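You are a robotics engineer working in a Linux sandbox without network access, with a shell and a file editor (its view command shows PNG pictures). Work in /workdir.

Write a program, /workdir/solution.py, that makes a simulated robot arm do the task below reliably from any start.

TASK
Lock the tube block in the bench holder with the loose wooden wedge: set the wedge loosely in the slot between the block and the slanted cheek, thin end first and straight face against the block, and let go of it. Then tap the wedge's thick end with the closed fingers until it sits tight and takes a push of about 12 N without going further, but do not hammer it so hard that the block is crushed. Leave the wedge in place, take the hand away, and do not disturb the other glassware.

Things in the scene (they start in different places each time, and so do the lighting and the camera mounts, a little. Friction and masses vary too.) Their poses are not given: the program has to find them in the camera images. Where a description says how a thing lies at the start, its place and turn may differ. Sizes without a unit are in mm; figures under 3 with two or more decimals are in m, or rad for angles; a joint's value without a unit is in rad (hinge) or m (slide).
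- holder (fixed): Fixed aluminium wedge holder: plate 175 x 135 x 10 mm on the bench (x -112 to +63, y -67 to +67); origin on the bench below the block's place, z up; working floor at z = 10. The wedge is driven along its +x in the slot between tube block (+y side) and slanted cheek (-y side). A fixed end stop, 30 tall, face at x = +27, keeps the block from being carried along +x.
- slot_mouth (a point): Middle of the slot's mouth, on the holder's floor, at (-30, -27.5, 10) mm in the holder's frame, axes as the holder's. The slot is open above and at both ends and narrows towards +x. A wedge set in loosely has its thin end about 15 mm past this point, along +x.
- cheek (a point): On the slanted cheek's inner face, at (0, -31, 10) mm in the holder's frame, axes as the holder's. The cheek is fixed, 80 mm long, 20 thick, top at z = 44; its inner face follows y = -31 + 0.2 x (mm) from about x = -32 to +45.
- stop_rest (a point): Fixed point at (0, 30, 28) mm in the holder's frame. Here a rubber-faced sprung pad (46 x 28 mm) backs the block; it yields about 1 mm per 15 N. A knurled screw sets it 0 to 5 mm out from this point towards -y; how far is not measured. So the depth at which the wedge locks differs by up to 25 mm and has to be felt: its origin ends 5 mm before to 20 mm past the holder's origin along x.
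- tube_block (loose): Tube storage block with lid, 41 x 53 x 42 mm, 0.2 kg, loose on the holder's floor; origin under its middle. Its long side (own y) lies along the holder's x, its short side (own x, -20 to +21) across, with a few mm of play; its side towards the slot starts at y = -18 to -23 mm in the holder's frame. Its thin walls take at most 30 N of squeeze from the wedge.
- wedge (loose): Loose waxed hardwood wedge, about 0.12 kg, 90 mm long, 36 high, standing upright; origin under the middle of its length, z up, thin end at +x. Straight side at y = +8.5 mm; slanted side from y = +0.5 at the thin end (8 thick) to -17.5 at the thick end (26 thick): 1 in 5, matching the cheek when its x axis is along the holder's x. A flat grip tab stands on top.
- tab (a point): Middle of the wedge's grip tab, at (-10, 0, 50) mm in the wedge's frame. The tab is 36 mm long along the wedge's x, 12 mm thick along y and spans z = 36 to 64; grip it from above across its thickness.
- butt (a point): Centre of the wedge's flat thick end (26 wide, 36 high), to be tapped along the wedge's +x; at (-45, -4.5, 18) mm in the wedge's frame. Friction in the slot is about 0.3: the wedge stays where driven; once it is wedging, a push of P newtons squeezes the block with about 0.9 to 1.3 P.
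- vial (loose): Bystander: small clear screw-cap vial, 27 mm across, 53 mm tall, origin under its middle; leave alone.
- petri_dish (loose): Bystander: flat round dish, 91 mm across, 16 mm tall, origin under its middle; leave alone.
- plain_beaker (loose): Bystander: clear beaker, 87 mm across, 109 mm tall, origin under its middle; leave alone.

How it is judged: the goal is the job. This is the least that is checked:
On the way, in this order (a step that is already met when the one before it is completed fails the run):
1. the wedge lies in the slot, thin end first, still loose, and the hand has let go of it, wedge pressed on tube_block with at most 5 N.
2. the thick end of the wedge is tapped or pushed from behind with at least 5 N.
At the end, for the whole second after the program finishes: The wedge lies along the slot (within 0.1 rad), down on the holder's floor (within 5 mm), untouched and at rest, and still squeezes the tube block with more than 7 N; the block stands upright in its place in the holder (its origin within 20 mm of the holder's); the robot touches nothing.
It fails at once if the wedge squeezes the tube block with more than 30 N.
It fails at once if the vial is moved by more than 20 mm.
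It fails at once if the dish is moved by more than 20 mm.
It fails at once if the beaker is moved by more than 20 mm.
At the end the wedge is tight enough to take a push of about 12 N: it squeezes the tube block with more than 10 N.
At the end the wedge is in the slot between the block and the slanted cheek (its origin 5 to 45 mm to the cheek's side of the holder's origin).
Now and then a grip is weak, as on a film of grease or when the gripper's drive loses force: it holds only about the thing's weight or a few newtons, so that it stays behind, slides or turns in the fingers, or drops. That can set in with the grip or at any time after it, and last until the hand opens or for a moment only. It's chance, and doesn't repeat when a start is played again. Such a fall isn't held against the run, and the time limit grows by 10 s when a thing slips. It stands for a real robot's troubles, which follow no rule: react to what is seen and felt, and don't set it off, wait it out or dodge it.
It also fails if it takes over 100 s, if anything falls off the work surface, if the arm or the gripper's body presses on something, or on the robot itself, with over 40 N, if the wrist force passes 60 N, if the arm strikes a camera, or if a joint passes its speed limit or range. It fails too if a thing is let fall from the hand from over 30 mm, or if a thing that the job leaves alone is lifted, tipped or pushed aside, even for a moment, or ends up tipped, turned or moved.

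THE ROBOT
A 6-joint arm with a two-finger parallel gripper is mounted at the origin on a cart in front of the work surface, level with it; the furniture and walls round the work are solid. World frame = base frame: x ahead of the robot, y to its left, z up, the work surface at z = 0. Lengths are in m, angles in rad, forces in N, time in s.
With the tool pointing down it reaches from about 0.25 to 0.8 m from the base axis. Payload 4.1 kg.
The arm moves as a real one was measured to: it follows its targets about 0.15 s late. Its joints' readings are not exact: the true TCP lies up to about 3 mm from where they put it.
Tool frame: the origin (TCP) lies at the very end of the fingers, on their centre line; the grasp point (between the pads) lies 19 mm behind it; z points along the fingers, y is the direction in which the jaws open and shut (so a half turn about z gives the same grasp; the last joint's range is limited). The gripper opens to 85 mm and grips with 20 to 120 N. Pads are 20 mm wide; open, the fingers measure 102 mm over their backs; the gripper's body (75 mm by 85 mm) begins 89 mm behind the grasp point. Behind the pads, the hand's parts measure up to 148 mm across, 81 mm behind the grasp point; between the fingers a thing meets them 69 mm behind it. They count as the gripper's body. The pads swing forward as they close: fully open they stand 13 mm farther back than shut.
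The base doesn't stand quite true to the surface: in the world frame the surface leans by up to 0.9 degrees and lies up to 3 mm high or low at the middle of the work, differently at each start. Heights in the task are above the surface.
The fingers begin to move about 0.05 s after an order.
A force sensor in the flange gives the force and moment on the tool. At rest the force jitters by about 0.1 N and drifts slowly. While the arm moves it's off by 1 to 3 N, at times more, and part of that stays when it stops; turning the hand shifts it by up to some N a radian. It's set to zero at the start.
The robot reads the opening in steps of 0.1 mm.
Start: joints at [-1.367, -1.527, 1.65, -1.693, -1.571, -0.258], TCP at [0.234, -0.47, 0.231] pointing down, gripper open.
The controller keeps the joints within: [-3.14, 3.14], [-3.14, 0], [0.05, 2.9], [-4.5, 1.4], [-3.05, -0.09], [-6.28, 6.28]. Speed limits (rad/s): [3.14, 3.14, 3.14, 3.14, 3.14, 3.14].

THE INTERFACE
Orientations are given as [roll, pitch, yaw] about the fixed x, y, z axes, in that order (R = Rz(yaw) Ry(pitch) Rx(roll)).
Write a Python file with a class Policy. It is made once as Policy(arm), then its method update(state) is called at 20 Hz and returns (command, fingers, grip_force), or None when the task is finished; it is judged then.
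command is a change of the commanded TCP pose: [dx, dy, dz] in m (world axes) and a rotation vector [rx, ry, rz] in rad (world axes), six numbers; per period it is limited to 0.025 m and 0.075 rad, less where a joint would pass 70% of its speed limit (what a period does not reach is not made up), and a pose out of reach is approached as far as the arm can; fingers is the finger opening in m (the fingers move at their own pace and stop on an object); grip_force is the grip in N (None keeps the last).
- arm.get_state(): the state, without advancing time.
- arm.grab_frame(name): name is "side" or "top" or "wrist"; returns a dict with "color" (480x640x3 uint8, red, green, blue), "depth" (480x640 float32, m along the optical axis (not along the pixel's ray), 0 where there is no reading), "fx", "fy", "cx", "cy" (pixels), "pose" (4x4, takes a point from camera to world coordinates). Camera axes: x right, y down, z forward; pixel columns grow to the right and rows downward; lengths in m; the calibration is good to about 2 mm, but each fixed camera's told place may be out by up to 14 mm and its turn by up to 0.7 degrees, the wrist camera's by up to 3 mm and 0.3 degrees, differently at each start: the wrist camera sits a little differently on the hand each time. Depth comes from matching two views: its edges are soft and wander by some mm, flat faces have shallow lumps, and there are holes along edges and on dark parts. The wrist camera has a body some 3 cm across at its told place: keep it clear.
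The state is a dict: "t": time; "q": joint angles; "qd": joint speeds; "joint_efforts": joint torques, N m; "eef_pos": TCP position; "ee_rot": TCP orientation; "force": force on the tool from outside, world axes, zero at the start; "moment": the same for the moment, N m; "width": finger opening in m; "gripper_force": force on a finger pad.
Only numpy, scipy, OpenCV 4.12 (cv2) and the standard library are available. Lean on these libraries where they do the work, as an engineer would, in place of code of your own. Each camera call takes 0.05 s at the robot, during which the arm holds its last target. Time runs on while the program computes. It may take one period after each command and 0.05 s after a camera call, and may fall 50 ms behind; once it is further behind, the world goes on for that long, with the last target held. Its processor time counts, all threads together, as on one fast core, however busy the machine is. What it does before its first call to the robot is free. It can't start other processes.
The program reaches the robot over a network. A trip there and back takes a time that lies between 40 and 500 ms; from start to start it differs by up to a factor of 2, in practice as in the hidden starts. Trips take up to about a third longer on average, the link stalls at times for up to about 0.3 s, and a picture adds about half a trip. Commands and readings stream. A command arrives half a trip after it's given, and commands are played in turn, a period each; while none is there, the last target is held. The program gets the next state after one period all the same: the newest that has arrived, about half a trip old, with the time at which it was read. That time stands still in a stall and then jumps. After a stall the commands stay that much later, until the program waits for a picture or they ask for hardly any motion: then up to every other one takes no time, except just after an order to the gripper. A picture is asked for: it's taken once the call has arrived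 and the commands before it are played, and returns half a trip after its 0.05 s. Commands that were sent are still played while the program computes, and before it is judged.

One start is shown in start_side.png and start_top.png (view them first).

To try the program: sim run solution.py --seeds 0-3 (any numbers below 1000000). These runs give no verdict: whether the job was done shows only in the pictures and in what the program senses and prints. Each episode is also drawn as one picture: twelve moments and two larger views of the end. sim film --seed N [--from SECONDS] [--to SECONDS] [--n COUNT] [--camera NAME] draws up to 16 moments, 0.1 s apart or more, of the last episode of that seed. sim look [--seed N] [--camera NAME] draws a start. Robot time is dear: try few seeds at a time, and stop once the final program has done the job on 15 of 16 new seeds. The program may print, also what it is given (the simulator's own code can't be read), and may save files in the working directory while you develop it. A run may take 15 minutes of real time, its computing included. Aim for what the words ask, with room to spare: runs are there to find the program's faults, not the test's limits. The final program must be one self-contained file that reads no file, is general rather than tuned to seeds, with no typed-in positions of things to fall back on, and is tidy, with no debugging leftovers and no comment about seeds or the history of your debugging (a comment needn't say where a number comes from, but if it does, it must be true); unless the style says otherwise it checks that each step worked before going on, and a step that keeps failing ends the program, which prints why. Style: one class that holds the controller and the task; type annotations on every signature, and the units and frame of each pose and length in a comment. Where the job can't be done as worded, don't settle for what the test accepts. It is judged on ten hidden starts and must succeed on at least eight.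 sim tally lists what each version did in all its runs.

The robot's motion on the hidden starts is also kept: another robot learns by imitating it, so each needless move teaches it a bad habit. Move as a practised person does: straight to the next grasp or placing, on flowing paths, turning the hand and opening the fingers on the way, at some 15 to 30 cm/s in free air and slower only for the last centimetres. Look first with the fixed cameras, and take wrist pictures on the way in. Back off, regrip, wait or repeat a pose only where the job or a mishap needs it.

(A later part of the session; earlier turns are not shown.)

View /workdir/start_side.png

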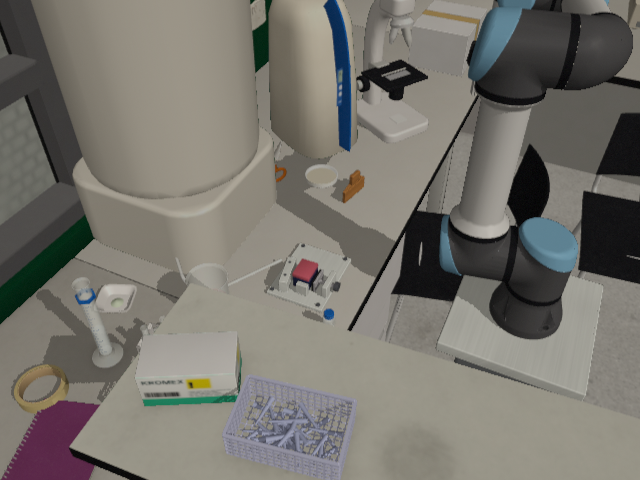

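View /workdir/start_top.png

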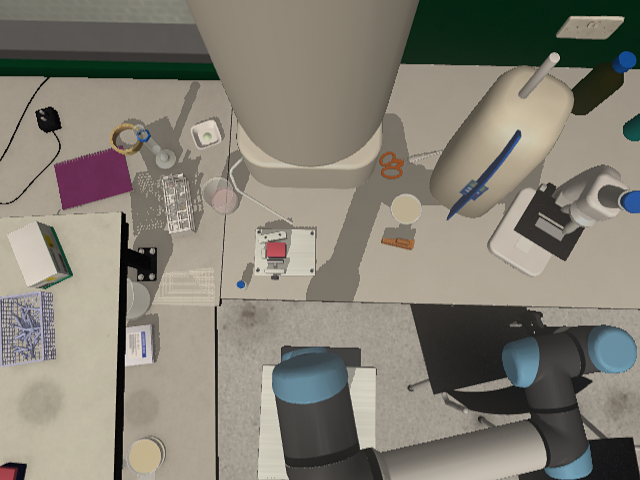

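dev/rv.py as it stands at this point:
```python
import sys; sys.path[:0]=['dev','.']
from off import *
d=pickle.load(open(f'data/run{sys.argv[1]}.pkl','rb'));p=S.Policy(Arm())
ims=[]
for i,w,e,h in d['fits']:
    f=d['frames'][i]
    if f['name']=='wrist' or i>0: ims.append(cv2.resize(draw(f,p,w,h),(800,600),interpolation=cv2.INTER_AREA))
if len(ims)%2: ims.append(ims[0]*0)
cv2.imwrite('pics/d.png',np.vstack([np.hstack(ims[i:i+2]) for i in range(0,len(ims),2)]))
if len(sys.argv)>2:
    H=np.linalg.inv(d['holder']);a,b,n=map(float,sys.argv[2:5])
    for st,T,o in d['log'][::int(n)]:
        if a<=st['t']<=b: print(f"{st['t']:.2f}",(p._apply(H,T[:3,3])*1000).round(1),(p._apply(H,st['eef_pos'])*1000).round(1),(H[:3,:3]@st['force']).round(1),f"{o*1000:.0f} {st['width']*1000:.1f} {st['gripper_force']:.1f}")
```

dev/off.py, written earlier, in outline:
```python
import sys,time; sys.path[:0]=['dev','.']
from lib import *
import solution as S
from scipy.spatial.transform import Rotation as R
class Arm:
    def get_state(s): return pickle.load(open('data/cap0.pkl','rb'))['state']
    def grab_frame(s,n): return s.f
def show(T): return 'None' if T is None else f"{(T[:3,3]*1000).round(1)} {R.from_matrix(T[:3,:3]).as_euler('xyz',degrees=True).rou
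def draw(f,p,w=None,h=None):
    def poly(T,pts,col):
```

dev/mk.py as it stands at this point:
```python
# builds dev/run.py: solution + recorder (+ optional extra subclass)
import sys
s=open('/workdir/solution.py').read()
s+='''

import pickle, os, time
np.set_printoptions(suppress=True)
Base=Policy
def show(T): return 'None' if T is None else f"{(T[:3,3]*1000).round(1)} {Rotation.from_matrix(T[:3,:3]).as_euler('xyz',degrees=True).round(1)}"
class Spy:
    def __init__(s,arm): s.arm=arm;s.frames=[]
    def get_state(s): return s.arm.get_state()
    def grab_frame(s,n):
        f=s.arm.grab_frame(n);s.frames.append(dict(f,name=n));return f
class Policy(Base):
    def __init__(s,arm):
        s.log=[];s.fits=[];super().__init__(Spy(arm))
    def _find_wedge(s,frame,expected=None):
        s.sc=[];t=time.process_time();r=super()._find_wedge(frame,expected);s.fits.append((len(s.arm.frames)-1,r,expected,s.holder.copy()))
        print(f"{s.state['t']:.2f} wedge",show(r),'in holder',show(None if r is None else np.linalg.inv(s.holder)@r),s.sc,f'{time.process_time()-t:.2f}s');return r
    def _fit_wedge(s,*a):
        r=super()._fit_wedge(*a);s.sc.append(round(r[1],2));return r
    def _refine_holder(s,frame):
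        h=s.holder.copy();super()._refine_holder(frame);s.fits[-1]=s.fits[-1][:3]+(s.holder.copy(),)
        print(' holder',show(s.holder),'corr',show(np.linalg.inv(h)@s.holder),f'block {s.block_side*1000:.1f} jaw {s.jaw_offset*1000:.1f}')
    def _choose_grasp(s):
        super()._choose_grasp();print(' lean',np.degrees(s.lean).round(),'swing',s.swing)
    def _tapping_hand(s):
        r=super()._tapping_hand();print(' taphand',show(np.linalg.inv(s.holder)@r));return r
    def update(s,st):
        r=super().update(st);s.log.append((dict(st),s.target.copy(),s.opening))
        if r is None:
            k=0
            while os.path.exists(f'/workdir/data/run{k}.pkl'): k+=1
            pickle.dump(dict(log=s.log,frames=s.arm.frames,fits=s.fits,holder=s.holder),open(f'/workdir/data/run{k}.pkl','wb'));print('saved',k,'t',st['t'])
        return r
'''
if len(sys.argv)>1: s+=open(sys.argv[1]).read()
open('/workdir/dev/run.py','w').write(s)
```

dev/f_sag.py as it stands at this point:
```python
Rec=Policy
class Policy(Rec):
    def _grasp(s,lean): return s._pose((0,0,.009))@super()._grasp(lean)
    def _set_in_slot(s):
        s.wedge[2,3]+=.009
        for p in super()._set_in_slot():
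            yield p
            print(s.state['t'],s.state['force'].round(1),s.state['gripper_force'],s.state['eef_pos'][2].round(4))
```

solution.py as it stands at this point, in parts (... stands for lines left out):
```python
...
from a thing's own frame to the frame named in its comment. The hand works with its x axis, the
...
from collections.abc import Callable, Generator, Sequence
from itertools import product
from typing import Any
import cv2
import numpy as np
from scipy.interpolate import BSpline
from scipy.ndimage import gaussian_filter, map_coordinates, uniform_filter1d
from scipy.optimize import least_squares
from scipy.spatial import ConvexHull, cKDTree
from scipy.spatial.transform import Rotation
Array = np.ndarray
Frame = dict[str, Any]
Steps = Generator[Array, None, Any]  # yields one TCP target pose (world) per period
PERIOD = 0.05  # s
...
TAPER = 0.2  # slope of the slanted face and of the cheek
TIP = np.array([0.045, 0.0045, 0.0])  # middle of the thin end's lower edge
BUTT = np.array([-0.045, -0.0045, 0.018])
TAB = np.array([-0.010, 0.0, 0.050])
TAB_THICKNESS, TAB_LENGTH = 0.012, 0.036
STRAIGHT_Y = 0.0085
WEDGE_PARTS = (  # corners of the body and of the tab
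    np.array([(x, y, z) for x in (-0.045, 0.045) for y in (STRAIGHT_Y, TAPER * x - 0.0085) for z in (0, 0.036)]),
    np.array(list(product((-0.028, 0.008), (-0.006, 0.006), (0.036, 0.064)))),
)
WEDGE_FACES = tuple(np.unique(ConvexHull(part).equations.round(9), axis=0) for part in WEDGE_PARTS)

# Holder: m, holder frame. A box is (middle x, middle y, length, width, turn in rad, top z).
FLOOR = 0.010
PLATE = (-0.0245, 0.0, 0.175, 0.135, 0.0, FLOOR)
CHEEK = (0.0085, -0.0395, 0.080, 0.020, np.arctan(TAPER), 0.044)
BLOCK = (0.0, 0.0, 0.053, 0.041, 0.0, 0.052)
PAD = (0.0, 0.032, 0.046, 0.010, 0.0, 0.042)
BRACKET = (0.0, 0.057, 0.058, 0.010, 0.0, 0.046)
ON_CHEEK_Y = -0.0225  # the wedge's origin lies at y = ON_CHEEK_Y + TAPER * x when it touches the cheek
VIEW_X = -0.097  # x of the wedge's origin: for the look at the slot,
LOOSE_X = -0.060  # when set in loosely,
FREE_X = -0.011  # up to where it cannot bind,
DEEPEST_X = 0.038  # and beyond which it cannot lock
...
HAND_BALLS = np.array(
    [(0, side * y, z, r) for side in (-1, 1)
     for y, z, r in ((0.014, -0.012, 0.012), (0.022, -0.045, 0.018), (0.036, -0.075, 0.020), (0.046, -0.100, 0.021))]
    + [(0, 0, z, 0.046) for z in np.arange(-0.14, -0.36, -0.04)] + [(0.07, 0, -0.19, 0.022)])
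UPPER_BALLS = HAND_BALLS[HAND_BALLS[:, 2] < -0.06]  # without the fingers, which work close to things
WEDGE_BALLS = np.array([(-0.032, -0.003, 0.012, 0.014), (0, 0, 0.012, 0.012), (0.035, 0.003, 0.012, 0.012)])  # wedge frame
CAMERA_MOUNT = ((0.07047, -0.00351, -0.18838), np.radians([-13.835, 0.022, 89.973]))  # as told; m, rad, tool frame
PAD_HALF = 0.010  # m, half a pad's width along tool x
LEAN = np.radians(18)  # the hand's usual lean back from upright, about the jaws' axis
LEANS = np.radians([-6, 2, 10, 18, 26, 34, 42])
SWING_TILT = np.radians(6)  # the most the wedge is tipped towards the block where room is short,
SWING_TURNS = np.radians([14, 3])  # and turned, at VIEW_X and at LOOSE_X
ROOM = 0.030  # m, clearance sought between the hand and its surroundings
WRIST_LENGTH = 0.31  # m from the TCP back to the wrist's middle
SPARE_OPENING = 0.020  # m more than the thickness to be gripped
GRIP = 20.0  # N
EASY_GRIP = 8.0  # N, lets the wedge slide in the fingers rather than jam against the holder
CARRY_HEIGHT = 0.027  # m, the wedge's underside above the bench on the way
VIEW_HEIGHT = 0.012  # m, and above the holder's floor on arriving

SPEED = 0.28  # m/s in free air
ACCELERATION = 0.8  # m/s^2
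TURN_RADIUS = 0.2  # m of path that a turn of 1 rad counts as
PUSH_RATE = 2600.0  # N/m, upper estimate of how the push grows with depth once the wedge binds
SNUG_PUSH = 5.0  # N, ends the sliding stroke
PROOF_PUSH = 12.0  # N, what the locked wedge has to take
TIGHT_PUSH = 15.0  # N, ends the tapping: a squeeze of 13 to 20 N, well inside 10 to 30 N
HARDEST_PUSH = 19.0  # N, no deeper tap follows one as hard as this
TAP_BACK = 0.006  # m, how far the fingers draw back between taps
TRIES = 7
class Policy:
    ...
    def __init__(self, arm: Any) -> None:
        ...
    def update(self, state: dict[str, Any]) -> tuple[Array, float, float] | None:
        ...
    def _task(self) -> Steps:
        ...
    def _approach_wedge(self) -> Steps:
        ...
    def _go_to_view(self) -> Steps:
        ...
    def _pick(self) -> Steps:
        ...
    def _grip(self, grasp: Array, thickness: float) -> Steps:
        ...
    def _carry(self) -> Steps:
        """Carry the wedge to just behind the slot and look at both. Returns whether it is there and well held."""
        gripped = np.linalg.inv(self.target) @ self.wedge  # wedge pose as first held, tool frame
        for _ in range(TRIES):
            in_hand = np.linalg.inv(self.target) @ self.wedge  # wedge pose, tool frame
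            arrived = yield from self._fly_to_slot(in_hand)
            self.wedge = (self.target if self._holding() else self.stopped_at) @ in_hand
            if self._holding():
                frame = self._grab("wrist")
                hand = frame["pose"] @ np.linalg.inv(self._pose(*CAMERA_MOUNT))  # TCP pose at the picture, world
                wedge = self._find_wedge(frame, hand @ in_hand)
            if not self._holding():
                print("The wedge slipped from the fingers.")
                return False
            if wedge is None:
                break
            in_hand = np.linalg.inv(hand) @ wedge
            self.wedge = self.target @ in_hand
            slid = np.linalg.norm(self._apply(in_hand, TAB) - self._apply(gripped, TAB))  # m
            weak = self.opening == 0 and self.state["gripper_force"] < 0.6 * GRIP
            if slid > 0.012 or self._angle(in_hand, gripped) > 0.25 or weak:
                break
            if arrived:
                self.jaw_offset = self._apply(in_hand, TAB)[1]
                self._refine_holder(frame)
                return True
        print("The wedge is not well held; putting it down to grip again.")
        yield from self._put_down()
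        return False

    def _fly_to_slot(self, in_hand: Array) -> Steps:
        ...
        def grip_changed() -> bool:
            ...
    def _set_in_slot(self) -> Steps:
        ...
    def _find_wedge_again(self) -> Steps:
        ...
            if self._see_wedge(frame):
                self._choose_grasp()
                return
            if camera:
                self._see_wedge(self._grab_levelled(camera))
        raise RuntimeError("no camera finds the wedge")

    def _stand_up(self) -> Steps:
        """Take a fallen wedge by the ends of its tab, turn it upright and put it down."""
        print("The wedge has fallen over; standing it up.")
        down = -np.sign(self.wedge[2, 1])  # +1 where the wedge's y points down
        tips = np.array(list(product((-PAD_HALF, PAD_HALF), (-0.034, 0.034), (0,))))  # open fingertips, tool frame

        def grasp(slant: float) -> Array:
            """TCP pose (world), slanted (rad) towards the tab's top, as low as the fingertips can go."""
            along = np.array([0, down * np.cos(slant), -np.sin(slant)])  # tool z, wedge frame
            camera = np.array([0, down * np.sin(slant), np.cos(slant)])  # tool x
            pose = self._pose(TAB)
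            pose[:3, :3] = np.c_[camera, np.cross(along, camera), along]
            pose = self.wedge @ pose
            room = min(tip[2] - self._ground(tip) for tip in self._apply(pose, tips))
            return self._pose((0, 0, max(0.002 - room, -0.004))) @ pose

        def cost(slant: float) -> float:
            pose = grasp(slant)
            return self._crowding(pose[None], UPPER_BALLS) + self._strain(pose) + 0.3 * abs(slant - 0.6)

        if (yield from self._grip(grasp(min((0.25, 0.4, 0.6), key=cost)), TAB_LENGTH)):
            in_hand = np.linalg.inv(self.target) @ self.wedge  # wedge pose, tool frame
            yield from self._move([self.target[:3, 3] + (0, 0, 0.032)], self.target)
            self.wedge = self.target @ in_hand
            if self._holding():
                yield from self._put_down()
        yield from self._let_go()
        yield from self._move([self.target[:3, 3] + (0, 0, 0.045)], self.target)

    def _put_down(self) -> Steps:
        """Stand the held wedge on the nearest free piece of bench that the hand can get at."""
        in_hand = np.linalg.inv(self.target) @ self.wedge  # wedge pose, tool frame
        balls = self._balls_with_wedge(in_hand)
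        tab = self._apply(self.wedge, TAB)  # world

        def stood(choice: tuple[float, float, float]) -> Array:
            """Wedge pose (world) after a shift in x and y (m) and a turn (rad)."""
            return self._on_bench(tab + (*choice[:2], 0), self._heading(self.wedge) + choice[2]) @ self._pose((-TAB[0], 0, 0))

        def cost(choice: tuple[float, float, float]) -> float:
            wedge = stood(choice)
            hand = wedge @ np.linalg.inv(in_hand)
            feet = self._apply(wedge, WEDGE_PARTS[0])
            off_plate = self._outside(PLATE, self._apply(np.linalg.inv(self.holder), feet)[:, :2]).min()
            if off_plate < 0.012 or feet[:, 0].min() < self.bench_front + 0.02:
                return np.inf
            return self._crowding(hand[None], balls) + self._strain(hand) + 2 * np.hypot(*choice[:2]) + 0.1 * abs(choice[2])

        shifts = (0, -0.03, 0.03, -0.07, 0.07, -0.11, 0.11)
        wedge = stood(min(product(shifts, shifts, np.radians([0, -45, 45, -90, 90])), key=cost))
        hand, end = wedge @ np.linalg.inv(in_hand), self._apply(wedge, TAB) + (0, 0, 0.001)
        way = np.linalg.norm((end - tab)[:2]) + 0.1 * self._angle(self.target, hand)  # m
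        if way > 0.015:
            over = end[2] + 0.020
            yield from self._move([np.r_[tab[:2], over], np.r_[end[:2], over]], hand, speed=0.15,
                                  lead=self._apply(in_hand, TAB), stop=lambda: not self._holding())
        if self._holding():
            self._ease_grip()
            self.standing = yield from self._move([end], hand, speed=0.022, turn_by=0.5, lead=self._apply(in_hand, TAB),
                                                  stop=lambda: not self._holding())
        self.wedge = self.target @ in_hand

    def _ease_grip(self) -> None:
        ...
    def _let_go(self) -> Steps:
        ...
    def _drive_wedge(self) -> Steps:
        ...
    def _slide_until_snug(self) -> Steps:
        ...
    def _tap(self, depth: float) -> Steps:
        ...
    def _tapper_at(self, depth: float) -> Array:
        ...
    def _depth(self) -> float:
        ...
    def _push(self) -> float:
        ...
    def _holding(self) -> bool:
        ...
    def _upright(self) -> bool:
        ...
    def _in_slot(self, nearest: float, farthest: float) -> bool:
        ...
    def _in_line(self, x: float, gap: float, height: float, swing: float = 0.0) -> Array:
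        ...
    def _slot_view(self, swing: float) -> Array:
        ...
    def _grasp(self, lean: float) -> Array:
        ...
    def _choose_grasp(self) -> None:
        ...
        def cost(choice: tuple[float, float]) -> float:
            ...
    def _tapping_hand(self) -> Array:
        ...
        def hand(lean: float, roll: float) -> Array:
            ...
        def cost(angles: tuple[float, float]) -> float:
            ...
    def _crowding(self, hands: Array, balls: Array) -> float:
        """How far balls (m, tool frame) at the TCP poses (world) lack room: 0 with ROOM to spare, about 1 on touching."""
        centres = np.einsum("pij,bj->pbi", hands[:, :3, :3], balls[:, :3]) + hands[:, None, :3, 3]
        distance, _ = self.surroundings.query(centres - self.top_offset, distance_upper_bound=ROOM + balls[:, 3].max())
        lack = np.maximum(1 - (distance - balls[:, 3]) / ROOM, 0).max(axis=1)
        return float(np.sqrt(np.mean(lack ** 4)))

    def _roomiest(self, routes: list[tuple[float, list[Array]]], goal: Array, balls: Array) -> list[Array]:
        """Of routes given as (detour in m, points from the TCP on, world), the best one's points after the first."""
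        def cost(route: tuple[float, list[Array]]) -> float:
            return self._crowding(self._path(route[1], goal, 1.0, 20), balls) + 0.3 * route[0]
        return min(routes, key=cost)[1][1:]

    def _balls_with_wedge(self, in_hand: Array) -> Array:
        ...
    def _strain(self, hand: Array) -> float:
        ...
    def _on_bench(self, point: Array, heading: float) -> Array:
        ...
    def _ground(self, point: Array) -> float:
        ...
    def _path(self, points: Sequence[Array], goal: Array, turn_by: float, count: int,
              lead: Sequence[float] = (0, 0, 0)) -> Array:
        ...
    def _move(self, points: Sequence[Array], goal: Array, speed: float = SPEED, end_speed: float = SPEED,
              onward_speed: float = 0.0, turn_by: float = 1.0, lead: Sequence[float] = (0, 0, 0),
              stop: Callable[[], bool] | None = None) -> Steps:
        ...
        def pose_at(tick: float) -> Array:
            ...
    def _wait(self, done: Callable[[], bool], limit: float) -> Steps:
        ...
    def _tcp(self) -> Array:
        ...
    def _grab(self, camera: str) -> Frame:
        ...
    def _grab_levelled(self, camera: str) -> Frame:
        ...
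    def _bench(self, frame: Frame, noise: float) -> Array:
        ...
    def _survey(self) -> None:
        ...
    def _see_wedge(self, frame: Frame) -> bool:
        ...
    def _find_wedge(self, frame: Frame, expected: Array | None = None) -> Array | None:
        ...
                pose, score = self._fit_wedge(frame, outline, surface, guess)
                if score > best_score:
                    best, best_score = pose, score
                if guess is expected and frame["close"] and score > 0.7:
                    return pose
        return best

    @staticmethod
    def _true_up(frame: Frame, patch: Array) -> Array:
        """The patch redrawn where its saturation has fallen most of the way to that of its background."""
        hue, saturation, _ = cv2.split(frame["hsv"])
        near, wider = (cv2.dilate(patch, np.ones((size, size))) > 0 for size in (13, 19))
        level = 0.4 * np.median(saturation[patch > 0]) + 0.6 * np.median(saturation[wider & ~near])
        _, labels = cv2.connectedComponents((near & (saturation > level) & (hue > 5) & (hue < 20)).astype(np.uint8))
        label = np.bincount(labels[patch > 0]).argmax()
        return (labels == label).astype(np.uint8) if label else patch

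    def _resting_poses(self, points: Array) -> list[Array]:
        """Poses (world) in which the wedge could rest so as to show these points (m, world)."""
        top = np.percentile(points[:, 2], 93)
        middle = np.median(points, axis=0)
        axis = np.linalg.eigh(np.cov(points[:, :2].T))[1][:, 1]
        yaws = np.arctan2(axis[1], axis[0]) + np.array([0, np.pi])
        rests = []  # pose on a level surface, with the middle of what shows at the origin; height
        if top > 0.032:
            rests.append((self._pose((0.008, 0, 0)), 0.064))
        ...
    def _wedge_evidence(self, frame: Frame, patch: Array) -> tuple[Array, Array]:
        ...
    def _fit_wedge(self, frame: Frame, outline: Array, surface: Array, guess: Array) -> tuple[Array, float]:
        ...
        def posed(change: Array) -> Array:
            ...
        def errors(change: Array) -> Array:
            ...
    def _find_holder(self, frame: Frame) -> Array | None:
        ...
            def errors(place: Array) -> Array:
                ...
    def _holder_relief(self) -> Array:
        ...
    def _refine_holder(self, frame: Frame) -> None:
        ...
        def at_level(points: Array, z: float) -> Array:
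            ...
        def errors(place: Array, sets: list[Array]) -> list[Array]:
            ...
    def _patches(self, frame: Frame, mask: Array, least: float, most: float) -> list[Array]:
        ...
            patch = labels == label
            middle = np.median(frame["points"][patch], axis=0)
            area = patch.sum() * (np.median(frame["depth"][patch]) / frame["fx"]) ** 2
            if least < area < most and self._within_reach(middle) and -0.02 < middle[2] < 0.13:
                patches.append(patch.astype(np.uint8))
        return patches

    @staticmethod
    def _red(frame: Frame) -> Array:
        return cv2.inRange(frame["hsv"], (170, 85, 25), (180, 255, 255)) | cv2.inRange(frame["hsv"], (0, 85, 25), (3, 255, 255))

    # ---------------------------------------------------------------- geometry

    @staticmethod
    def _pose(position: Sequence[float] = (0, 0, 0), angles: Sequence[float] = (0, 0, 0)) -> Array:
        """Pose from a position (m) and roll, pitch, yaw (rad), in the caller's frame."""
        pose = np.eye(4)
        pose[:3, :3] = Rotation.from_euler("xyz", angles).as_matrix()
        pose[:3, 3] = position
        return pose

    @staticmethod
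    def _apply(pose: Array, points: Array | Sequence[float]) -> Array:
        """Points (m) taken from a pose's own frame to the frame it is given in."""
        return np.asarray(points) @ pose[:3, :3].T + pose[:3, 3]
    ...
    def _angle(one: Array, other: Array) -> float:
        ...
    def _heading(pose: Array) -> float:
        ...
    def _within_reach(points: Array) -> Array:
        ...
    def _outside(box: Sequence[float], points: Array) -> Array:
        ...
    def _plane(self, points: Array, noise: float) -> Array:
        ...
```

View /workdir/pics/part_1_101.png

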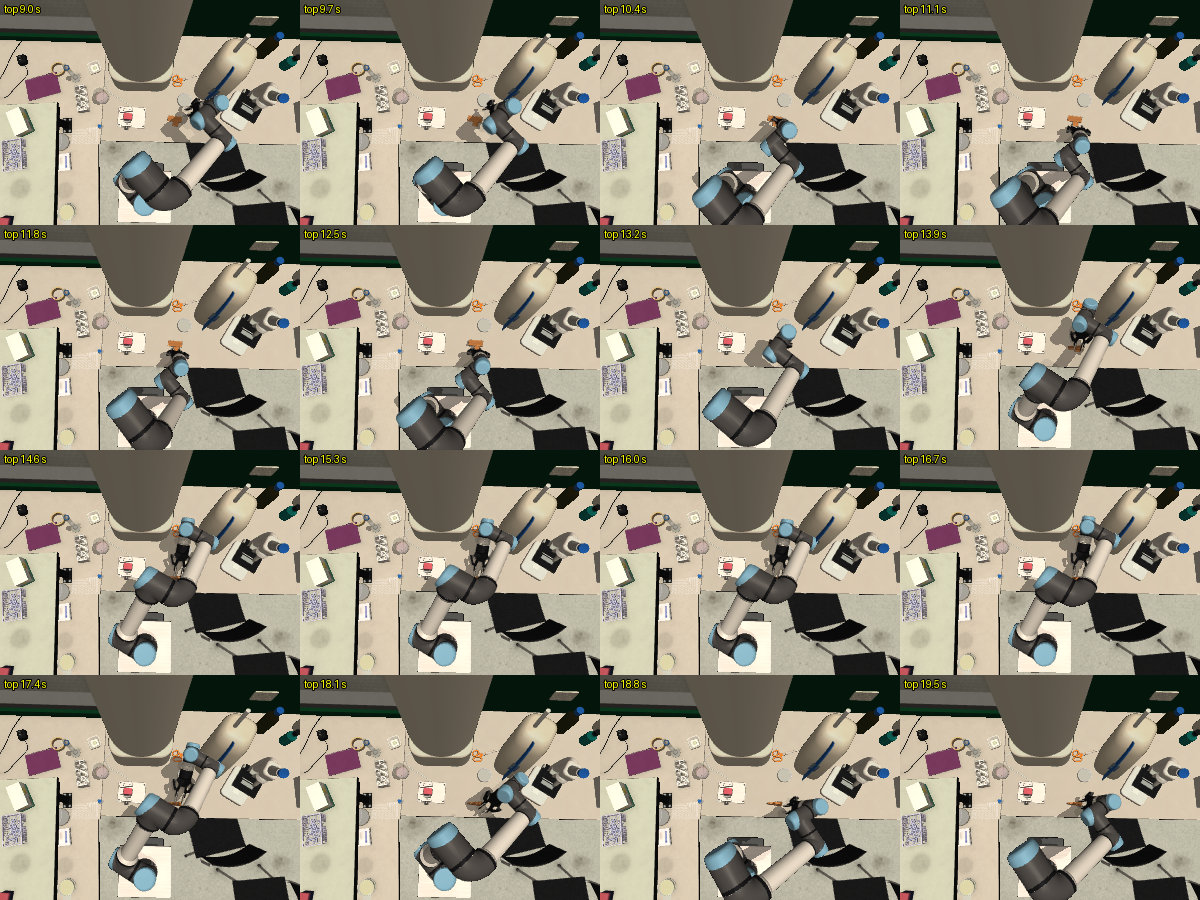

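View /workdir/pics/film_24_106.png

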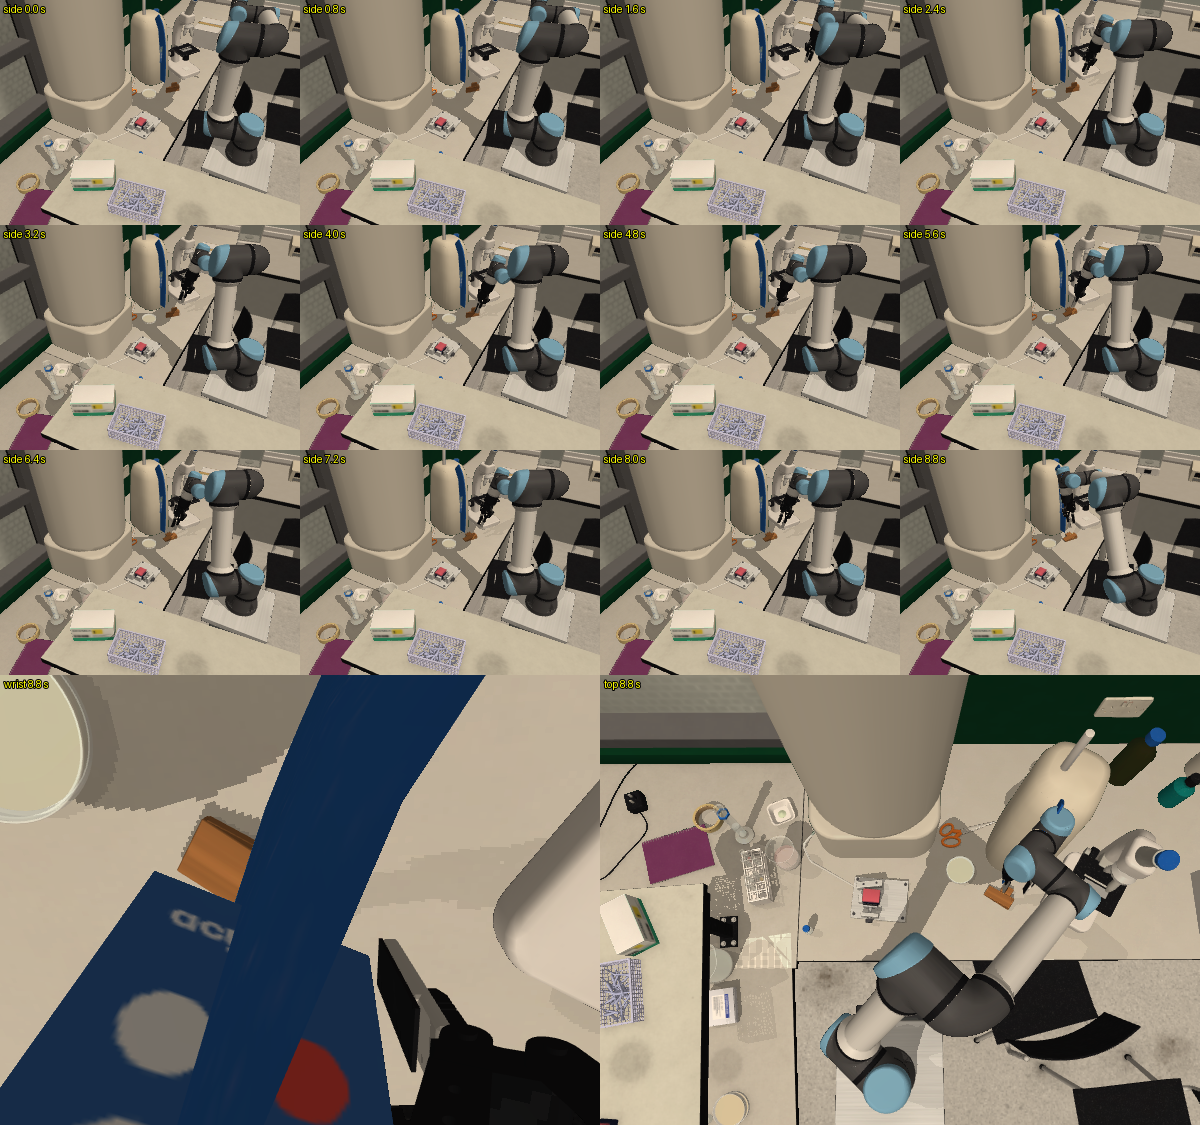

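```bash
cd /workdir; python3 - <<'E'
exec(open('dev/ed.py').read())
between("    def _stand_up","        hand, end = wedge @",'''    def _stand_up(self) -> Steps:
        """Take a fallen wedge by the ends of its tab and put it down upright, or first where there is room for that."""
        grasp, cost = self._righting_grasp(self.wedge)
        rest = UPRIGHT
        if cost > TIGHT:
            grasp = self._grasp_lying(self.wedge, -0.15, -1)
            rest = np.linalg.inv(self._on_bench(self._apply(self.wedge, TAB), self._heading(self.wedge))) @ self.wedge
            rest[2, 3] = STRAIGHT_Y
            if self._crowding(grasp[None], UPPER_BALLS) > TOUCHING:
                raise RuntimeError("the wedge has fallen over where the hand cannot get at it")
        print("The wedge has fallen over; " + ("standing it up." if rest is UPRIGHT else "moving it into the open."))
        if (yield from self._grip(grasp, TAB_LENGTH)):
            in_hand = np.linalg.inv(self.target) @ self.wedge  # wedge pose, tool frame
            yield from self._move([self.target[:3, 3] + (0, 0, 0.024)], self.target)
            self.wedge = self.target @ in_hand
            if self._holding():
                yield from self._put_down(rest)
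        yield from self._let_go()
        yield from self._move([self.target[:3, 3] + (0, 0, 0.045)], self.target)

    def _put_down(self, rest: Array) -> Steps:
        """Put the held wedge on the nearest free piece of bench, at rest (pose from the point under its tab)."""
        in_hand = np.linalg.inv(self.target) @ self.wedge  # wedge pose, tool frame
        tab = self._apply(self.wedge, TAB)  # world
        wedge = self._free_place(in_hand, rest)
''')
rep("            over = end[2] + 0.020\n","            over = max(tab[2], end[2] + 0.020)\n")
rep("        yield from self._put_down()\n        return False","        yield from self._put_down(UPRIGHT)\n        return False")
rep("    def _tapping_hand(",'''    def _grasp_lying(self, wedge: Array, slant: float, camera_side: int) -> Array:
        """TCP pose (world) across the tab's length of a wedge lying at a pose (world), as low as the fingertips can go.

        The hand slants (rad) towards the tab's top; the camera is on that side (+1) or the other (-1).
        """
        down = -np.sign(wedge[2, 1])  # +1 where the wedge's y points down
        along = np.array([0, down * np.cos(slant), -np.sin(slant)])  # tool z, wedge frame
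        camera = camera_side * np.array([0, down * np.sin(slant), np.cos(slant)])  # tool x
        hand = self._pose(TAB + (0, 0, 0.003 * (slant < 0)))
        hand[:3, :3] = np.c_[camera, np.cross(along, camera), along]
        hand = wedge @ hand
        room = min(tip[2] - self._ground(tip) for tip in self._apply(hand, WIDE_TIPS))
        return self._pose((0, 0, max(0.002 - room, -0.004))) @ hand

    def _righting_grasp(self, wedge: Array) -> tuple[Array, float]:
        """The best TCP pose (world) from which to turn up a wedge lying at a pose (world), and its cost."""
        options = []
        for slant in (0.3, 0.45, 0.6):
            hand = self._grasp_lying(wedge, slant, 1)
            options.append((hand, self._crowding(hand[None], UPPER_BALLS) + self._strain(hand) + 0.3 * (0.6 - slant)))
        return min(options, key=lambda option: option[1])

    def _free_place(self, in_hand: Array, rest: Array) -> Array:
        """The handiest pose (world) on the open bench for the held wedge (pose in the tool frame) at rest."""
        balls = self._balls_with_wedge(in_hand)
        tab = self._apply(self.wedge, TAB)  # world
        shifts = (0, -0.03, 0.03, -0.07, 0.07, -0.12, 0.12)  # m
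        choices = [(2 * np.hypot(x, y) + 0.1 * abs(turn), x, y, turn)
                   for x, y, turn in product(shifts, shifts, np.radians([0, -45, 45, -90, 90]))]
        best, best_cost = None, TOUCHING + 0.3
        for effort, x, y, turn in sorted(choices):
            if effort > best_cost:
                break
            wedge = self._on_bench(tab + (x, y, 0), self._heading(self.wedge) + turn) @ rest
            hand = wedge @ np.linalg.inv(in_hand)
            corners = self._apply(wedge, np.vstack(WEDGE_PARTS))
            off_plate = self._outside(PLATE, self._apply(np.linalg.inv(self.holder), corners)[:, :2]).min()
            if off_plate < 0.012 or corners[:, 0].min() < self.bench_front + 0.015:
                continue
            cost = effort + self._crowding(hand[None], balls) + self._strain(hand)
            if rest is not UPRIGHT and cost < best_cost:
                cost += 2 * self._righting_grasp(wedge)[1]
            if cost < best_cost:
                best, best_cost = wedge, cost
        if best is None:
            raise RuntimeError("there is no free place to put the wedge down")
        return best

    def _tapping_hand(''')
rep("WEDGE_FACES =","UPRIGHT = np.block([[np.eye(3), -TAB[:, None] * [[1], [1], [0]]], [0, 0, 0, 1]])  # pose from the point under the tab\nWEDGE_FACES =")
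rep("LEAN = np.radians(18)","WIDE_TIPS = np.array(list(product((-PAD_HALF, PAD_HALF), (-0.034, 0.034), (0,))))  # m, tool frame; open for the tab's length\nLEAN = np.radians(18)")
rep("WRIST_LENGTH =","TIGHT, TOUCHING = 0.5, 1.0  # values of the crowding cost: about 9 mm of clearance left, and none\nWRIST_LENGTH =")
rep('''        distance, _ = self.surroundings.query(centres - self.top_offset, distance_upper_bound=ROOM + balls[:, 3].max())
        lack = np.maximum(1 - (distance - balls[:, 3]) / ROOM, 0).max(axis=1)
''','''        links = self._wrist_links(hands)
        centres = np.concatenate([centres, links], axis=1)
        radii = np.r_[balls[:, 3], [LINK_RADIUS] * links.shape[1]]
        distance, _ = self.surroundings.query(centres - self.top_offset, distance_upper_bound=ROOM + radii.max())
        lack = np.maximum(1 - (distance - radii) / ROOM, 0).max(axis=1)
''')
rep("    def _roomiest(",'''    @staticmethod
    def _wrist_links(hands: Array) -> Array:
        """For each TCP pose (world), points (m, world) along the two links that join the wrist to the forearm."""
        wrist = hands[:, :3, 3] - WRIST_LENGTH * hands[:, :3, 2]
        radius = np.maximum(np.hypot(wrist[:, 0], wrist[:, 1]), WRIST_OFFSET)
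        base_turn = np.arctan2(wrist[:, 1], wrist[:, 0]) - np.arcsin(WRIST_OFFSET / radius)
        left = np.c_[-np.sin(base_turn), np.cos(base_turn), 0 * base_turn]
        inward = np.cross(left, hands[:, :3, 2])
        inward /= np.linalg.norm(inward, axis=1, keepdims=True)
        return np.stack([wrist + back * inward - aside * left
                         for back, aside in ((0.05, 0), (0.1, 0), (0.1, WRIST_OFFSET / 2), (0.1, WRIST_OFFSET))], axis=1)

    def _roomiest(''')
rep("SPARE_OPENING = 0.020","WRIST_OFFSET = 0.133  # m from there sideways to the forearm\nLINK_RADIUS = 0.050  # m\nSPARE_OPENING = 0.020")
save()
E
python3 dev/mk.py dev/f1.py; sim run dev/run.py --seeds 106 | cut -c1-190; sim run dev/run.py --seeds 100 | cut -c1-190
```

```text
seed 106: ran (8.89 s, 0.24 s of it while the program computed)
  peaks (forces smoothed over 0.04 s; joint_speed as a share of its limit): {'wrist_N': 1.02, 'joint_speed': 0.37}
  printed:
    0.29 wedge [ 504.5 -341.7   -0.1] [-0.  -0.  44.6] in holder [ 504.5 -341.7   -0.1] [-0.  -0.  44.6] [0.98, 0.86] 0.04s
     lean 18.0 swing 0.0
    2.67 wedge [ 506.2 -332.    -1.6] [-0.  -1.1 45. ] in holder [-383.1   -2.8   -1.6] [ -0.   -1.1 -41.2] [0.87] 0.02s
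     lean 18.0 swing 0.0
    -- toppled
     lean 18.0 swing 0.0
    7.33 wedge [ 514.5 -340.3    7.1] [89.3 10.6 56.2] in holder [-400.6  -10.5    5.8] [ 89.3  10.6 -29.9] [0.52, 0.46, 0.7, 0.8, 0.47] 0.13s
     lean 2.0 swing 0.0
    Gave up: the wedge has fallen over where the hand cannot get at it
    saved 16 t 6.8167
seed 106 drawn, picture: /workdir/pics/film_25_106.png
1 run
seed 100: ran (47.6 s, 0.52 s of it while the program computed)
  peaks (forces smoothed over 0.04 s; joint_speed as a share of its limit): {'wrist_N': 14.57, 'joint_speed': 0.51}
  printed:
    0.23 wedge [ 465.3 -348.3   -0.2] [-0. -0. 59.] in holder [ 465.3 -348.3   -0.2] [-0. -0. 59.] [0.9, 0.86] 0.05s
     lean 18.0 swing 0.0
    2.54 wedge [ 468.8 -329.2   -0.5] [-0.   0.2 58.7] in holder [-259.6  -30.4   -0.5] [ -0.    0.2 -17. ] [0.85] 0.03s
     lean 18.0 swing 0.0
    -- toppled
     lean 18.0 swing 0.0
    6.76 wedge [ 477.9 -335.4    8.2] [89.5 11.5 69.8] in holder [-282.8  -42.    10.8] [89.5 11.5 -6. ] [0.48, 0.47, 0.7, 0.79, 0.46] 0.12s
     lean 10.0 swing 0.0
    The wedge has fallen over; moving it into the open.
     lean 2.0 swing 0.0
    16.87 wedge [ 464.5 -403.2    9.7] [ 90.5  10.9 156.3] in holder [-351.8  -45.7   12.4] [90.5 10.9 80.5] [0.26, 0.45, 0.72, 0.88, 0.68] 0.10s
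     lean -6.0 swing 0.0
    The wedge has fallen over; standing it up.
     lean 10.0 swing 0.0
    24.03 wedge [ 465.9 -406.7    8.7] [ 88.9  10.6 155. ] in holder [-354.9  -47.9   11.4] [88.9 10.6 79.3] [0.51, 0.47, 0.7, 0.83, 0.46] 0.11s
     lean -6.0 swing 0.0
    The wedge has fallen over; standing it up.
     lean 10.0 swing 0.0
    33.97 wedge [ 457.8 -364.4    0.7] [  0.5  -0.6 155.8] in holder [-315.9  -29.7    3.3] [ 0.5 -0.6 80. ] [0.83] 0.02s
     lean 10.0 swing 0.0
    36.83 wedge [ 518.  -163.5   19.7] [ 0.1  0.1 78.8] in holder [-106.4  -38.6   22.4] [0.1 0.1 3.1] [0.76] 0.01s
     holder [507.6 -52.6  -0.6] [ 0.4  0.3 75.4] corr [-1.4 -1.2  2.1] [ 0.4  0.3 -0.4] block -20.9 jaw 0.3
     taphand [-54.5 -26.7  26.9] [180. -18.   0.]
    38.89 wedge [ 522.6 -119.2    8.6] [ 0.3  0.  75.4] in holder [-60.7 -31.3   9.1] [-0.  -0.3  0. ] [0.85] 0.02s
    tap 0.0106 0.0086 11.9
    tap 0.0122 0.0098 14.1
    tap 0.0129 0.0105 15.4
    proof 0.0129 0.0105 14.1
    46.15 wedge [529.9 -50.9   8.5] [ 0.3 -0.2 75.3] in holder [  7.2 -21.1   9.2] [-0.1 -0.6 -0.1] [0.86] 0.02s
    Locked: the wedge took 14.1 N without going further.
    saved 17 t 45.8333
seed 100 drawn, picture: /workdir/pics/film_26_100.png
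1 run
```

```bash
cd /workdir; python3 dev/rv.py 17 17 22.5 3; cat > dev/off3.py <<'E'
import sys; sys.path[:0]=['dev','.']
from off import *
d=pickle.load(open('data/run16.pkl','rb'));a=Arm();p=S.Policy(a);a.f=d['frames'][0];p._survey()
p.top_offset=d['fits'][1][1][:3,3]-p.top_wedge;w=d['fits'][-1][1]
for sl in (-.5,-.35,-.15,0,.3):
  for c in (1,-1):
    g=p._grasp_lying(w,sl,c);B=S.UPPER_BALLS
    print(sl,c,round(p._crowding(g[None],B),2),((p.surroundings.query(p._apply(g,B[:,:3])-p.top_offset)[0]-B[:,3])*1e3).round(),((p.surroundings.query(p._wrist_links(g[None])[0]-p.top_offset)[0]-.05)*1e3).round())
E
python3 dev/off3.py
```

```text
17.12 [-328.   -81.1  106.8] [-330.2  -82.   108.7] [3.9 3.9 0.6] 56 32.0 0.0
17.27 [-323.4  -79.3  102.9] [-330.2  -82.   108.6] [3.9 3.6 0.6] 56 41.7 0.0
17.43 [-317.5  -76.9   97.8] [-329.1  -81.6  107.6] [2.7 3.4 0.7] 56 55.9 0.0
17.57 [-311.6  -74.5   92.8] [-325.8  -80.3  104.5] [3.1 3.2 0.9] 56 55.9 0.0
17.73 [-305.7  -72.1   87.7] [-320.5  -78.2   99.9] [3.9 3.  2.3] 56 55.9 0.0
17.88 [-299.8  -69.8   82.7] [-314.6  -75.9   94.8] [4.  3.2 0.3] 56 55.9 0.0
18.02 [-293.8  -67.4   77.6] [-308.6  -73.5   89.7] [5.5 3.1 0.5] 56 55.9 0.0
18.18 [-287.9  -65.    72.6] [-302.6  -71.    84.6] [ 5.1  2.1 -0.6] 56 55.9 0.0
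18.32 [-282.6  -62.9   68. ] [-296.7  -68.5   79.4] [ 3.9  0.8 -1.1] 56 55.9 0.0
18.48 [-279.7  -61.7   65.5] [-290.8  -66.1   74.4] [ 4.8  1.6 -1.9] 56 55.9 0.0
18.62 [-279.1  -61.5   64.2] [-285.   -63.7   69.6] [ 5.3  1.1 -0.3] 56 55.9 0.0
18.77 [-281.4  -61.8   51.3] [-281.   -62.2   66.4] [ 4.6  0.8 -1.1] 56 55.9 0.0
18.93 [-290.9  -63.    30.3] [-279.4  -61.8   64.8] [ 4.3  0.4 -0.8] 56 55.9 0.0
19.07 [-298.6  -63.9   18.1] [-280.4  -61.9   57.1] [ 4.8  0.4 -0.1] 56 55.9 0.0
19.23 [-302.4  -64.4   12.7] [-286.9  -62.7   39.3] [ 5.7  0.1 -1.7] 56 55.9 0.0
19.38 [-302.4  -64.4   12.7] [-295.1  -63.5   23.9] [ 5.1 -0.3 -1.6] 0 55.9 0.0
19.52 [-302.4  -64.4   12.7] [-300.6  -64.    15.3] [ 4.3 -0.1 -1. ] 0 53.6 0.0
19.68 [-302.4  -64.3   13.7] [-302.2  -64.3   13.1] [6.1 0.6 2.2] 0 34.1 22.4
19.82 [-302.5  -64.3   27.9] [-302.5  -64.4   13.1] [6.  0.7 2.3] 0 34.1 22.4
19.98 [-302.5  -64.2   36.7] [-302.4  -64.3   13.2] [ 4.9  0.1 -1. ] 0 35.9 1.8
20.12 [-302.6  -64.2   38.2] [-302.4  -64.1   21.3] [ 5.2  0.7 -1.4] 0 34.5 2.6
20.27 [-302.8  -64.1   40.4] [-302.5  -64.4   33.1] [ 5.3  0.  -1. ] 0 0.9 0.0
20.43 [-302.8  -64.1   40.6] [-302.4  -64.2   36.7] [ 5.5 -0.2 -2. ] 0 0.0 0.0
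20.57 [-302.8  -64.1   40.6] [-302.9  -64.2   39.3] [ 4.6 -0.2 -0.4] 50 0.0 0.0
20.73 [-302.8  -64.1   40.6] [-303.1  -64.1   40.6] [ 4.5 -0.  -1. ] 50 2.5 0.0
20.88 [-302.8  -64.1   40.6] [-302.9  -64.1   40.6] [ 4.8 -0.1 -1.3] 50 24.6 0.0
21.02 [-302.8  -64.1   41.5] [-302.9  -64.1   40.6] [ 5.1 -0.2 -1.2] 50 47.2 0.0
21.18 [-302.9  -64.    55. ] [-302.9  -64.1   40.6] [ 4.6  0.  -1.3] 50 50.0 0.0
21.32 [-303.   -63.8   77.5] [-302.8  -64.    41. ] [ 4.7 -0.  -1.9] 50 50.0 0.0
21.48 [-303.1  -63.8   85.6] [-302.8  -63.8   48.8] [ 5.4  0.5 -2.7] 50 50.0 0.0
21.62 [-303.1  -63.8   85.6] [-303.   -64.    67.9] [ 4.7  0.4 -0.5] 50 50.0 0.0
21.77 [-303.1  -63.8   85.6] [-303.1  -64.1   81.4] [ 5.2 -0.3 -0.2] 50 50.0 0.0
21.93 [-303.1  -63.8   85.6] [-303.1  -63.9   85.2] [ 5.   0.2 -1.1] 50 50.0 0.0
22.07 [-303.1  -63.8   85.6] [-303.1  -63.8   85.6] [ 4.8 -0.1 -1.6] 50 50.0 0.0
22.23 [-303.1  -63.8   87.8] [-303.1  -63.8   85.6] [ 5.  -0.1 -1.4] 32 50.0 0.0
22.38 [-304.   -64.    94.2] [-303.1  -63.8   85.6] [ 4.7 -0.1 -1.5] 32 47.6 0.0
-0.5 1 0.0 [ 34.  49.  50.  61.  35.  59.  78. 102. 126. 150.  28.] [168. 207. 218. 244.]
-0.5 -1 0.0 [ 50.  61.  34.  49.  35.  59.  78. 102. 126. 150. 145.] [168. 207. 218. 244.]
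-0.35 1 0.99 [ 25.  38.  42.  51.  18.  34.  50.  70.  87. 107.   0.] [132. 177. 185. 210.]
-0.35 -1 0.16 [ 42.  51.  25.  38.  18.  34.  50.  70.  87. 107. 127.] [132. 177. 185. 210.]
-0.15 1 2.71 [ 13.  24.  34.  40.  -8.  -0.  10.  22.  33.  50. -19.] [ 80. 127. 134. 162.]
-0.15 -1 1.63 [34. 40. 13. 24. -8. -0. 10. 22. 33. 50. 94.] [ 80. 127. 134. 162.]
0 1 3.44 [  8.  18.  30.  34. -26. -24. -17. -11.  -5.   7.   1.] [ 41.  89.  96. 128.]
0 -1 3.44 [ 30.  34.   8.  18. -26. -24. -17. -11.  -5.   7.  70.] [ 41.  89.  96. 128.]
0.3 1 6.16 [  0.   1.  17.  14. -36. -39. -32. -44. -38. -35.  35.] [-26.   6.  15.  69.]
0.3 -1 6.16 [ 17.  14.   0.   1. -36. -39. -32. -44. -38. -35.  13.] [-26.   6.  15.  69.]
```

```bash
cd /workdir; python3 - <<'E'
exec(open('dev/ed.py').read())
rep("            grasp = self._grasp_lying(self.wedge, -0.15, -1)\n","""            grasp = min((self._grasp_lying(self.wedge, slant, -1) for slant in (-0.15, -0.4)),
                        key=lambda hand: self._crowding(hand[None], UPPER_BALLS))
""")
save()
E
python3 dev/mk.py dev/f1.py; sim run dev/run.py --seeds 106 | cut -c1-170
cat > dev/f_sag.py <<'E'
Rec=Policy
class Policy(Rec):
    done=False
    def _pick(s):
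        if s.done: return (yield from super()._pick())
        s.done=True;s.wedge[2,3]+=.016
        return (yield from super()._pick())
E
python3 dev/mk.py dev/f_sag.py; sim run dev/run.py --seeds 102 | cut -c1-170
cat > dev/f_drop.py <<'E'
Rec=Policy
class Policy(Rec):
    n=0;k=0
    def update(s,st):
        r=super().update(st)
        if r is None: return r
        name=s.steps.gi_yieldfrom.__name__ if s.steps.gi_yieldfrom else ''
        if s.n==0 and name=='_carry':
            s.k+=1
            if 16<s.k<22: return r[0],.016,r[2]
            if s.k==22: s.n,s.k=1,0
        if s.n==1 and name=='_set_in_slot':
            s.k+=1
            if s.k<14: return r[0],.0135,r[2]
            s.n=2
        return r
E
python3 dev/mk.py dev/f_drop.py; sim run dev/run.py --seeds 103 | cut -c1-170
```

```text
seed 106: ran (40.83 s, 0.41 s of it while the program computed)
  peaks (forces smoothed over 0.04 s; joint_speed as a share of its limit): {'wrist_N': 14.67, 'joint_speed': 0.54}
  printed:
    0.29 wedge [ 504.5 -341.7   -0.1] [-0.  -0.  44.6] in holder [ 504.5 -341.7   -0.1] [-0.  -0.  44.6] [0.98, 0.86] 0.03s
     lean 18.0 swing 0.0
    2.67 wedge [ 506.2 -332.    -1.6] [-0.  -1.1 45. ] in holder [-383.1   -2.8   -1.6] [ -0.   -1.1 -41.2] [0.87] 0.02s
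     lean 18.0 swing 0.0
    -- toppled
     lean 18.0 swing 0.0
    7.33 wedge [ 514.5 -340.3    7.1] [89.3 10.6 56.2] in holder [-400.6  -10.5    5.8] [ 89.3  10.6 -29.9] [0.52, 0.46, 0.7, 0.8, 0.47] 0.12s
     lean 2.0 swing 0.0
    The wedge has fallen over; moving it into the open.
     lean 18.0 swing 0.0
    16.81 wedge [ 430.6 -306.5    7.3] [89.7 11.2 99.5] in holder [-372.6   75.4    6.1] [89.7 11.2 13.4] [0.31, 0.44, 0.72, 0.83, 0.67] 0.12s
     lean 34.0 swing 0.0
    The wedge has fallen over; standing it up.
     lean 18.0 swing 0.0
    26.94 wedge [ 480.2 -298.2   -1.2] [-0.3 -0.5 99.9] in holder [-361.    26.5   -2.4] [-0.3 -0.5 13.7] [0.86] 0.01s
     lean 18.0 swing 0.0
    30.00 wedge [560.  -49.8  23.2] [-0.1 -0.5 85.5] in holder [-107.8  -36.6   21.9] [-0.1 -0.5 -0.6] [0.73] 0.02s
     holder [527.5  56.4   2.5] [-0.4 -0.4 85.1] corr [-4.   2.9  1.2] [-0.4 -0.4 -1. ] block -22.7 jaw -0.0
     taphand [-54.5 -27.   26.9] [180. -18.   0.]
    32.24 wedge [554.7  -6.1  11.9] [-0.4 -1.5 86.5] in holder [-59.9 -32.4   9.6] [-0.  -1.1  1.4] [0.83] 0.02s
    tap 0.0005 -0.0016 10.7
    tap 0.0023 -0.0001 14.1
    tap 0.0030 0.0006 15.3
    proof 0.0030 0.0006 14.6
    39.37 wedge [550.1  53.3  12.2] [-0.4 -0.9 85. ] in holder [ -1.1 -22.8   9.5] [-0.1 -0.5 -0.1] [0.85] 0.02s
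    Locked: the wedge took 14.6 N without going further.
    saved 18 t 38.95
seed 106 drawn, picture: /workdir/pics/film_27_106.png
1 run
seed 102: ran (23.16 s, 0.23 s of it while the program computed)
  peaks (forces smoothed over 0.04 s; joint_speed as a share of its limit): {'wrist_N': 21.46, 'joint_speed': 0.38}
  printed:
    0.25 wedge [ 533.6 -387.8   -0.1] [-0. -0. 62.] in holder [ 533.6 -387.8   -0.1] [-0. -0. 62.] [0.97, 0.88] 0.03s
     lean 18.0 swing 0.0
    2.65 wedge [ 519.6 -396.3   -6.5] [-0.2 -0.2 62.4] in holder [-478.7 -121.5   -6.5] [ -0.2  -0.2 -18.1] [0.87] 0.02s
     lean 18.0 swing 0.0
    5.98 wedge [476.  -71.7  20.2] [ 0.  32.2 79.8] in holder [-154.9  -37.5   25.6] [ 0.  32.2 -0.7] [0.54, 0.7, 0.53] 0.08s
    The wedge is not well held; putting it down to grip again.
    8.93 wedge [ 484.  -104.2   -3.6] [-0.2 -0.4 80.3] in holder [-185.7  -50.7    1.8] [-0.2 -0.4 -0.3] [0.83] 0.01s
    11.59 wedge [486.2 -25.5  17.2] [-0.  -0.3 80.1] in holder [-107.7  -40.    22.6] [-0.  -0.3 -0.4] [0.78] 0.02s
     holder [464.5  89.3  -2.8] [-0.2 -0.3 81.5] corr [1.9 0.4 2.5] [-0.2 -0.3  0.9] block -21.4 jaw -0.4
     taphand [-54.5 -27.4  26.9] [180. -18.   0.]
    13.75 wedge [487.2  24.1   6.6] [-0.3 -0.8 81.8] in holder [-61.1 -32.2   9.6] [-0.1 -0.5  0.4] [0.85] 0.02s
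    tap 0.0033 0.0014 10.8
    tap 0.0051 0.0029 14.5
    tap 0.0056 0.0035 14.5
    tap 0.0062 0.0040 15.5
    proof 0.0062 0.0039 14.8
    21.71 wedge [487.1  90.1   6.9] [-0.2 -0.6 81.3] in holder [  4.2 -22.3   9.7] [-0.1 -0.3 -0.2] [0.85] 0.01s
    Locked: the wedge took 14.8 N without going further.
    saved 19 t 21.35
seed 102 drawn, picture: /workdir/pics/film_28_102.png
1 run
seed 103: ran (27.47 s, 0.08 s of it while the program computed)
  peaks (forces smoothed over 0.04 s; joint_speed as a share of its limit): {'wrist_N': 14.69, 'joint_speed': 0.4}
  printed:
    0.24 wedge [ 417.1 -356.6   -0.1] [-0.  -0.  87.7] in holder [ 417.1 -356.6   -0.1] [-0.  -0.  87.7] [0.95, 0.84] 0.03s
     lean 18.0 swing 0.0
    2.91 wedge [ 413.8 -381.    -4.5] [-0.   0.2 87.2] in holder [-373.9   98.6   -4.5] [-0.   0.2 -7.1] [0.86] 0.02s
     lean 18.0 swing 0.0
    The wedge slipped from the fingers.
     lean 18.0 swing 0.0
    7.29 wedge [ 446.4 -245.1   -4.4] [-1.   0.4 95. ] in holder [-216.7   51.     1.6] [-1.   0.4  0.8] [0.88] 0.03s
     lean 18.0 swing 0.0
    9.88 wedge [ 522.4 -127.9   16.9] [-0.1 -0.4 92.6] in holder [-105.5  -33.5   22.9] [-0.1 -0.4 -1.6] [0.72] 0.02s
     holder [482.2 -27.1  -3.9] [-0.4  0.3 94.2] corr [-1.9 -0.9  2.1] [-0.4  0.3 -0. ] block -21.6 jaw 0.5
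     taphand [-54.5 -26.5  26.9] [180. -18.   0.]
    12.01 wedge [ 523.2 -112.6    6.6] [-0.4 -0.1 97.6] in holder [-88.4 -34.6   9.9] [-0.  -0.4  3.4] [0.81] 0.03s
    The wedge does not lie in the slot.
     lean 18.0 swing 0.0
    13.34 wedge [ 526.3 -112.7    6.2] [ -0.9   0.  110.5] in holder [-88.7 -37.7   9.5] [-0.6 -0.3 16.3] [0.86] 0.02s
     lean 18.0 swing 0.0
    15.58 wedge [ 526.2 -118.7   23.1] [-0.5  0.3 94.7] in holder [-94.8 -37.2  26.3] [-0.1  0.   0.4] [0.72] 0.02s
     holder [482.2 -27.2  -3.8] [-0.4  0.1 94.2] corr [-0.1  0.   0.2] [-0.1 -0.1 -0. ] block -21.9 jaw 0.4
     taphand [-54.5 -26.6  26.9] [180. -18.   0.]
    17.68 wedge [519.5 -83.9   6.4] [-0.5 -0.4 95.9] in holder [-59.3 -33.1   9.7] [-0.1 -0.5  1.7] [0.82] 0.01s
    tap 0.0149 0.0128 11.6
    tap 0.0166 0.0141 14.2
    tap 0.0173 0.0148 15.4
    proof 0.0173 0.0148 14.0
    26.08 wedge [501.3 -12.9   6.2] [-0.5 -0.  93.9] in holder [ 12.8 -20.1   9.9] [-0.  -0.2 -0.3] [0.83] 0.01s
    Locked: the wedge took 14.0 N without going further.
    saved 20 t 25.725
seed 103 drawn, picture: /workdir/pics/film_29_103.png
1 run
```

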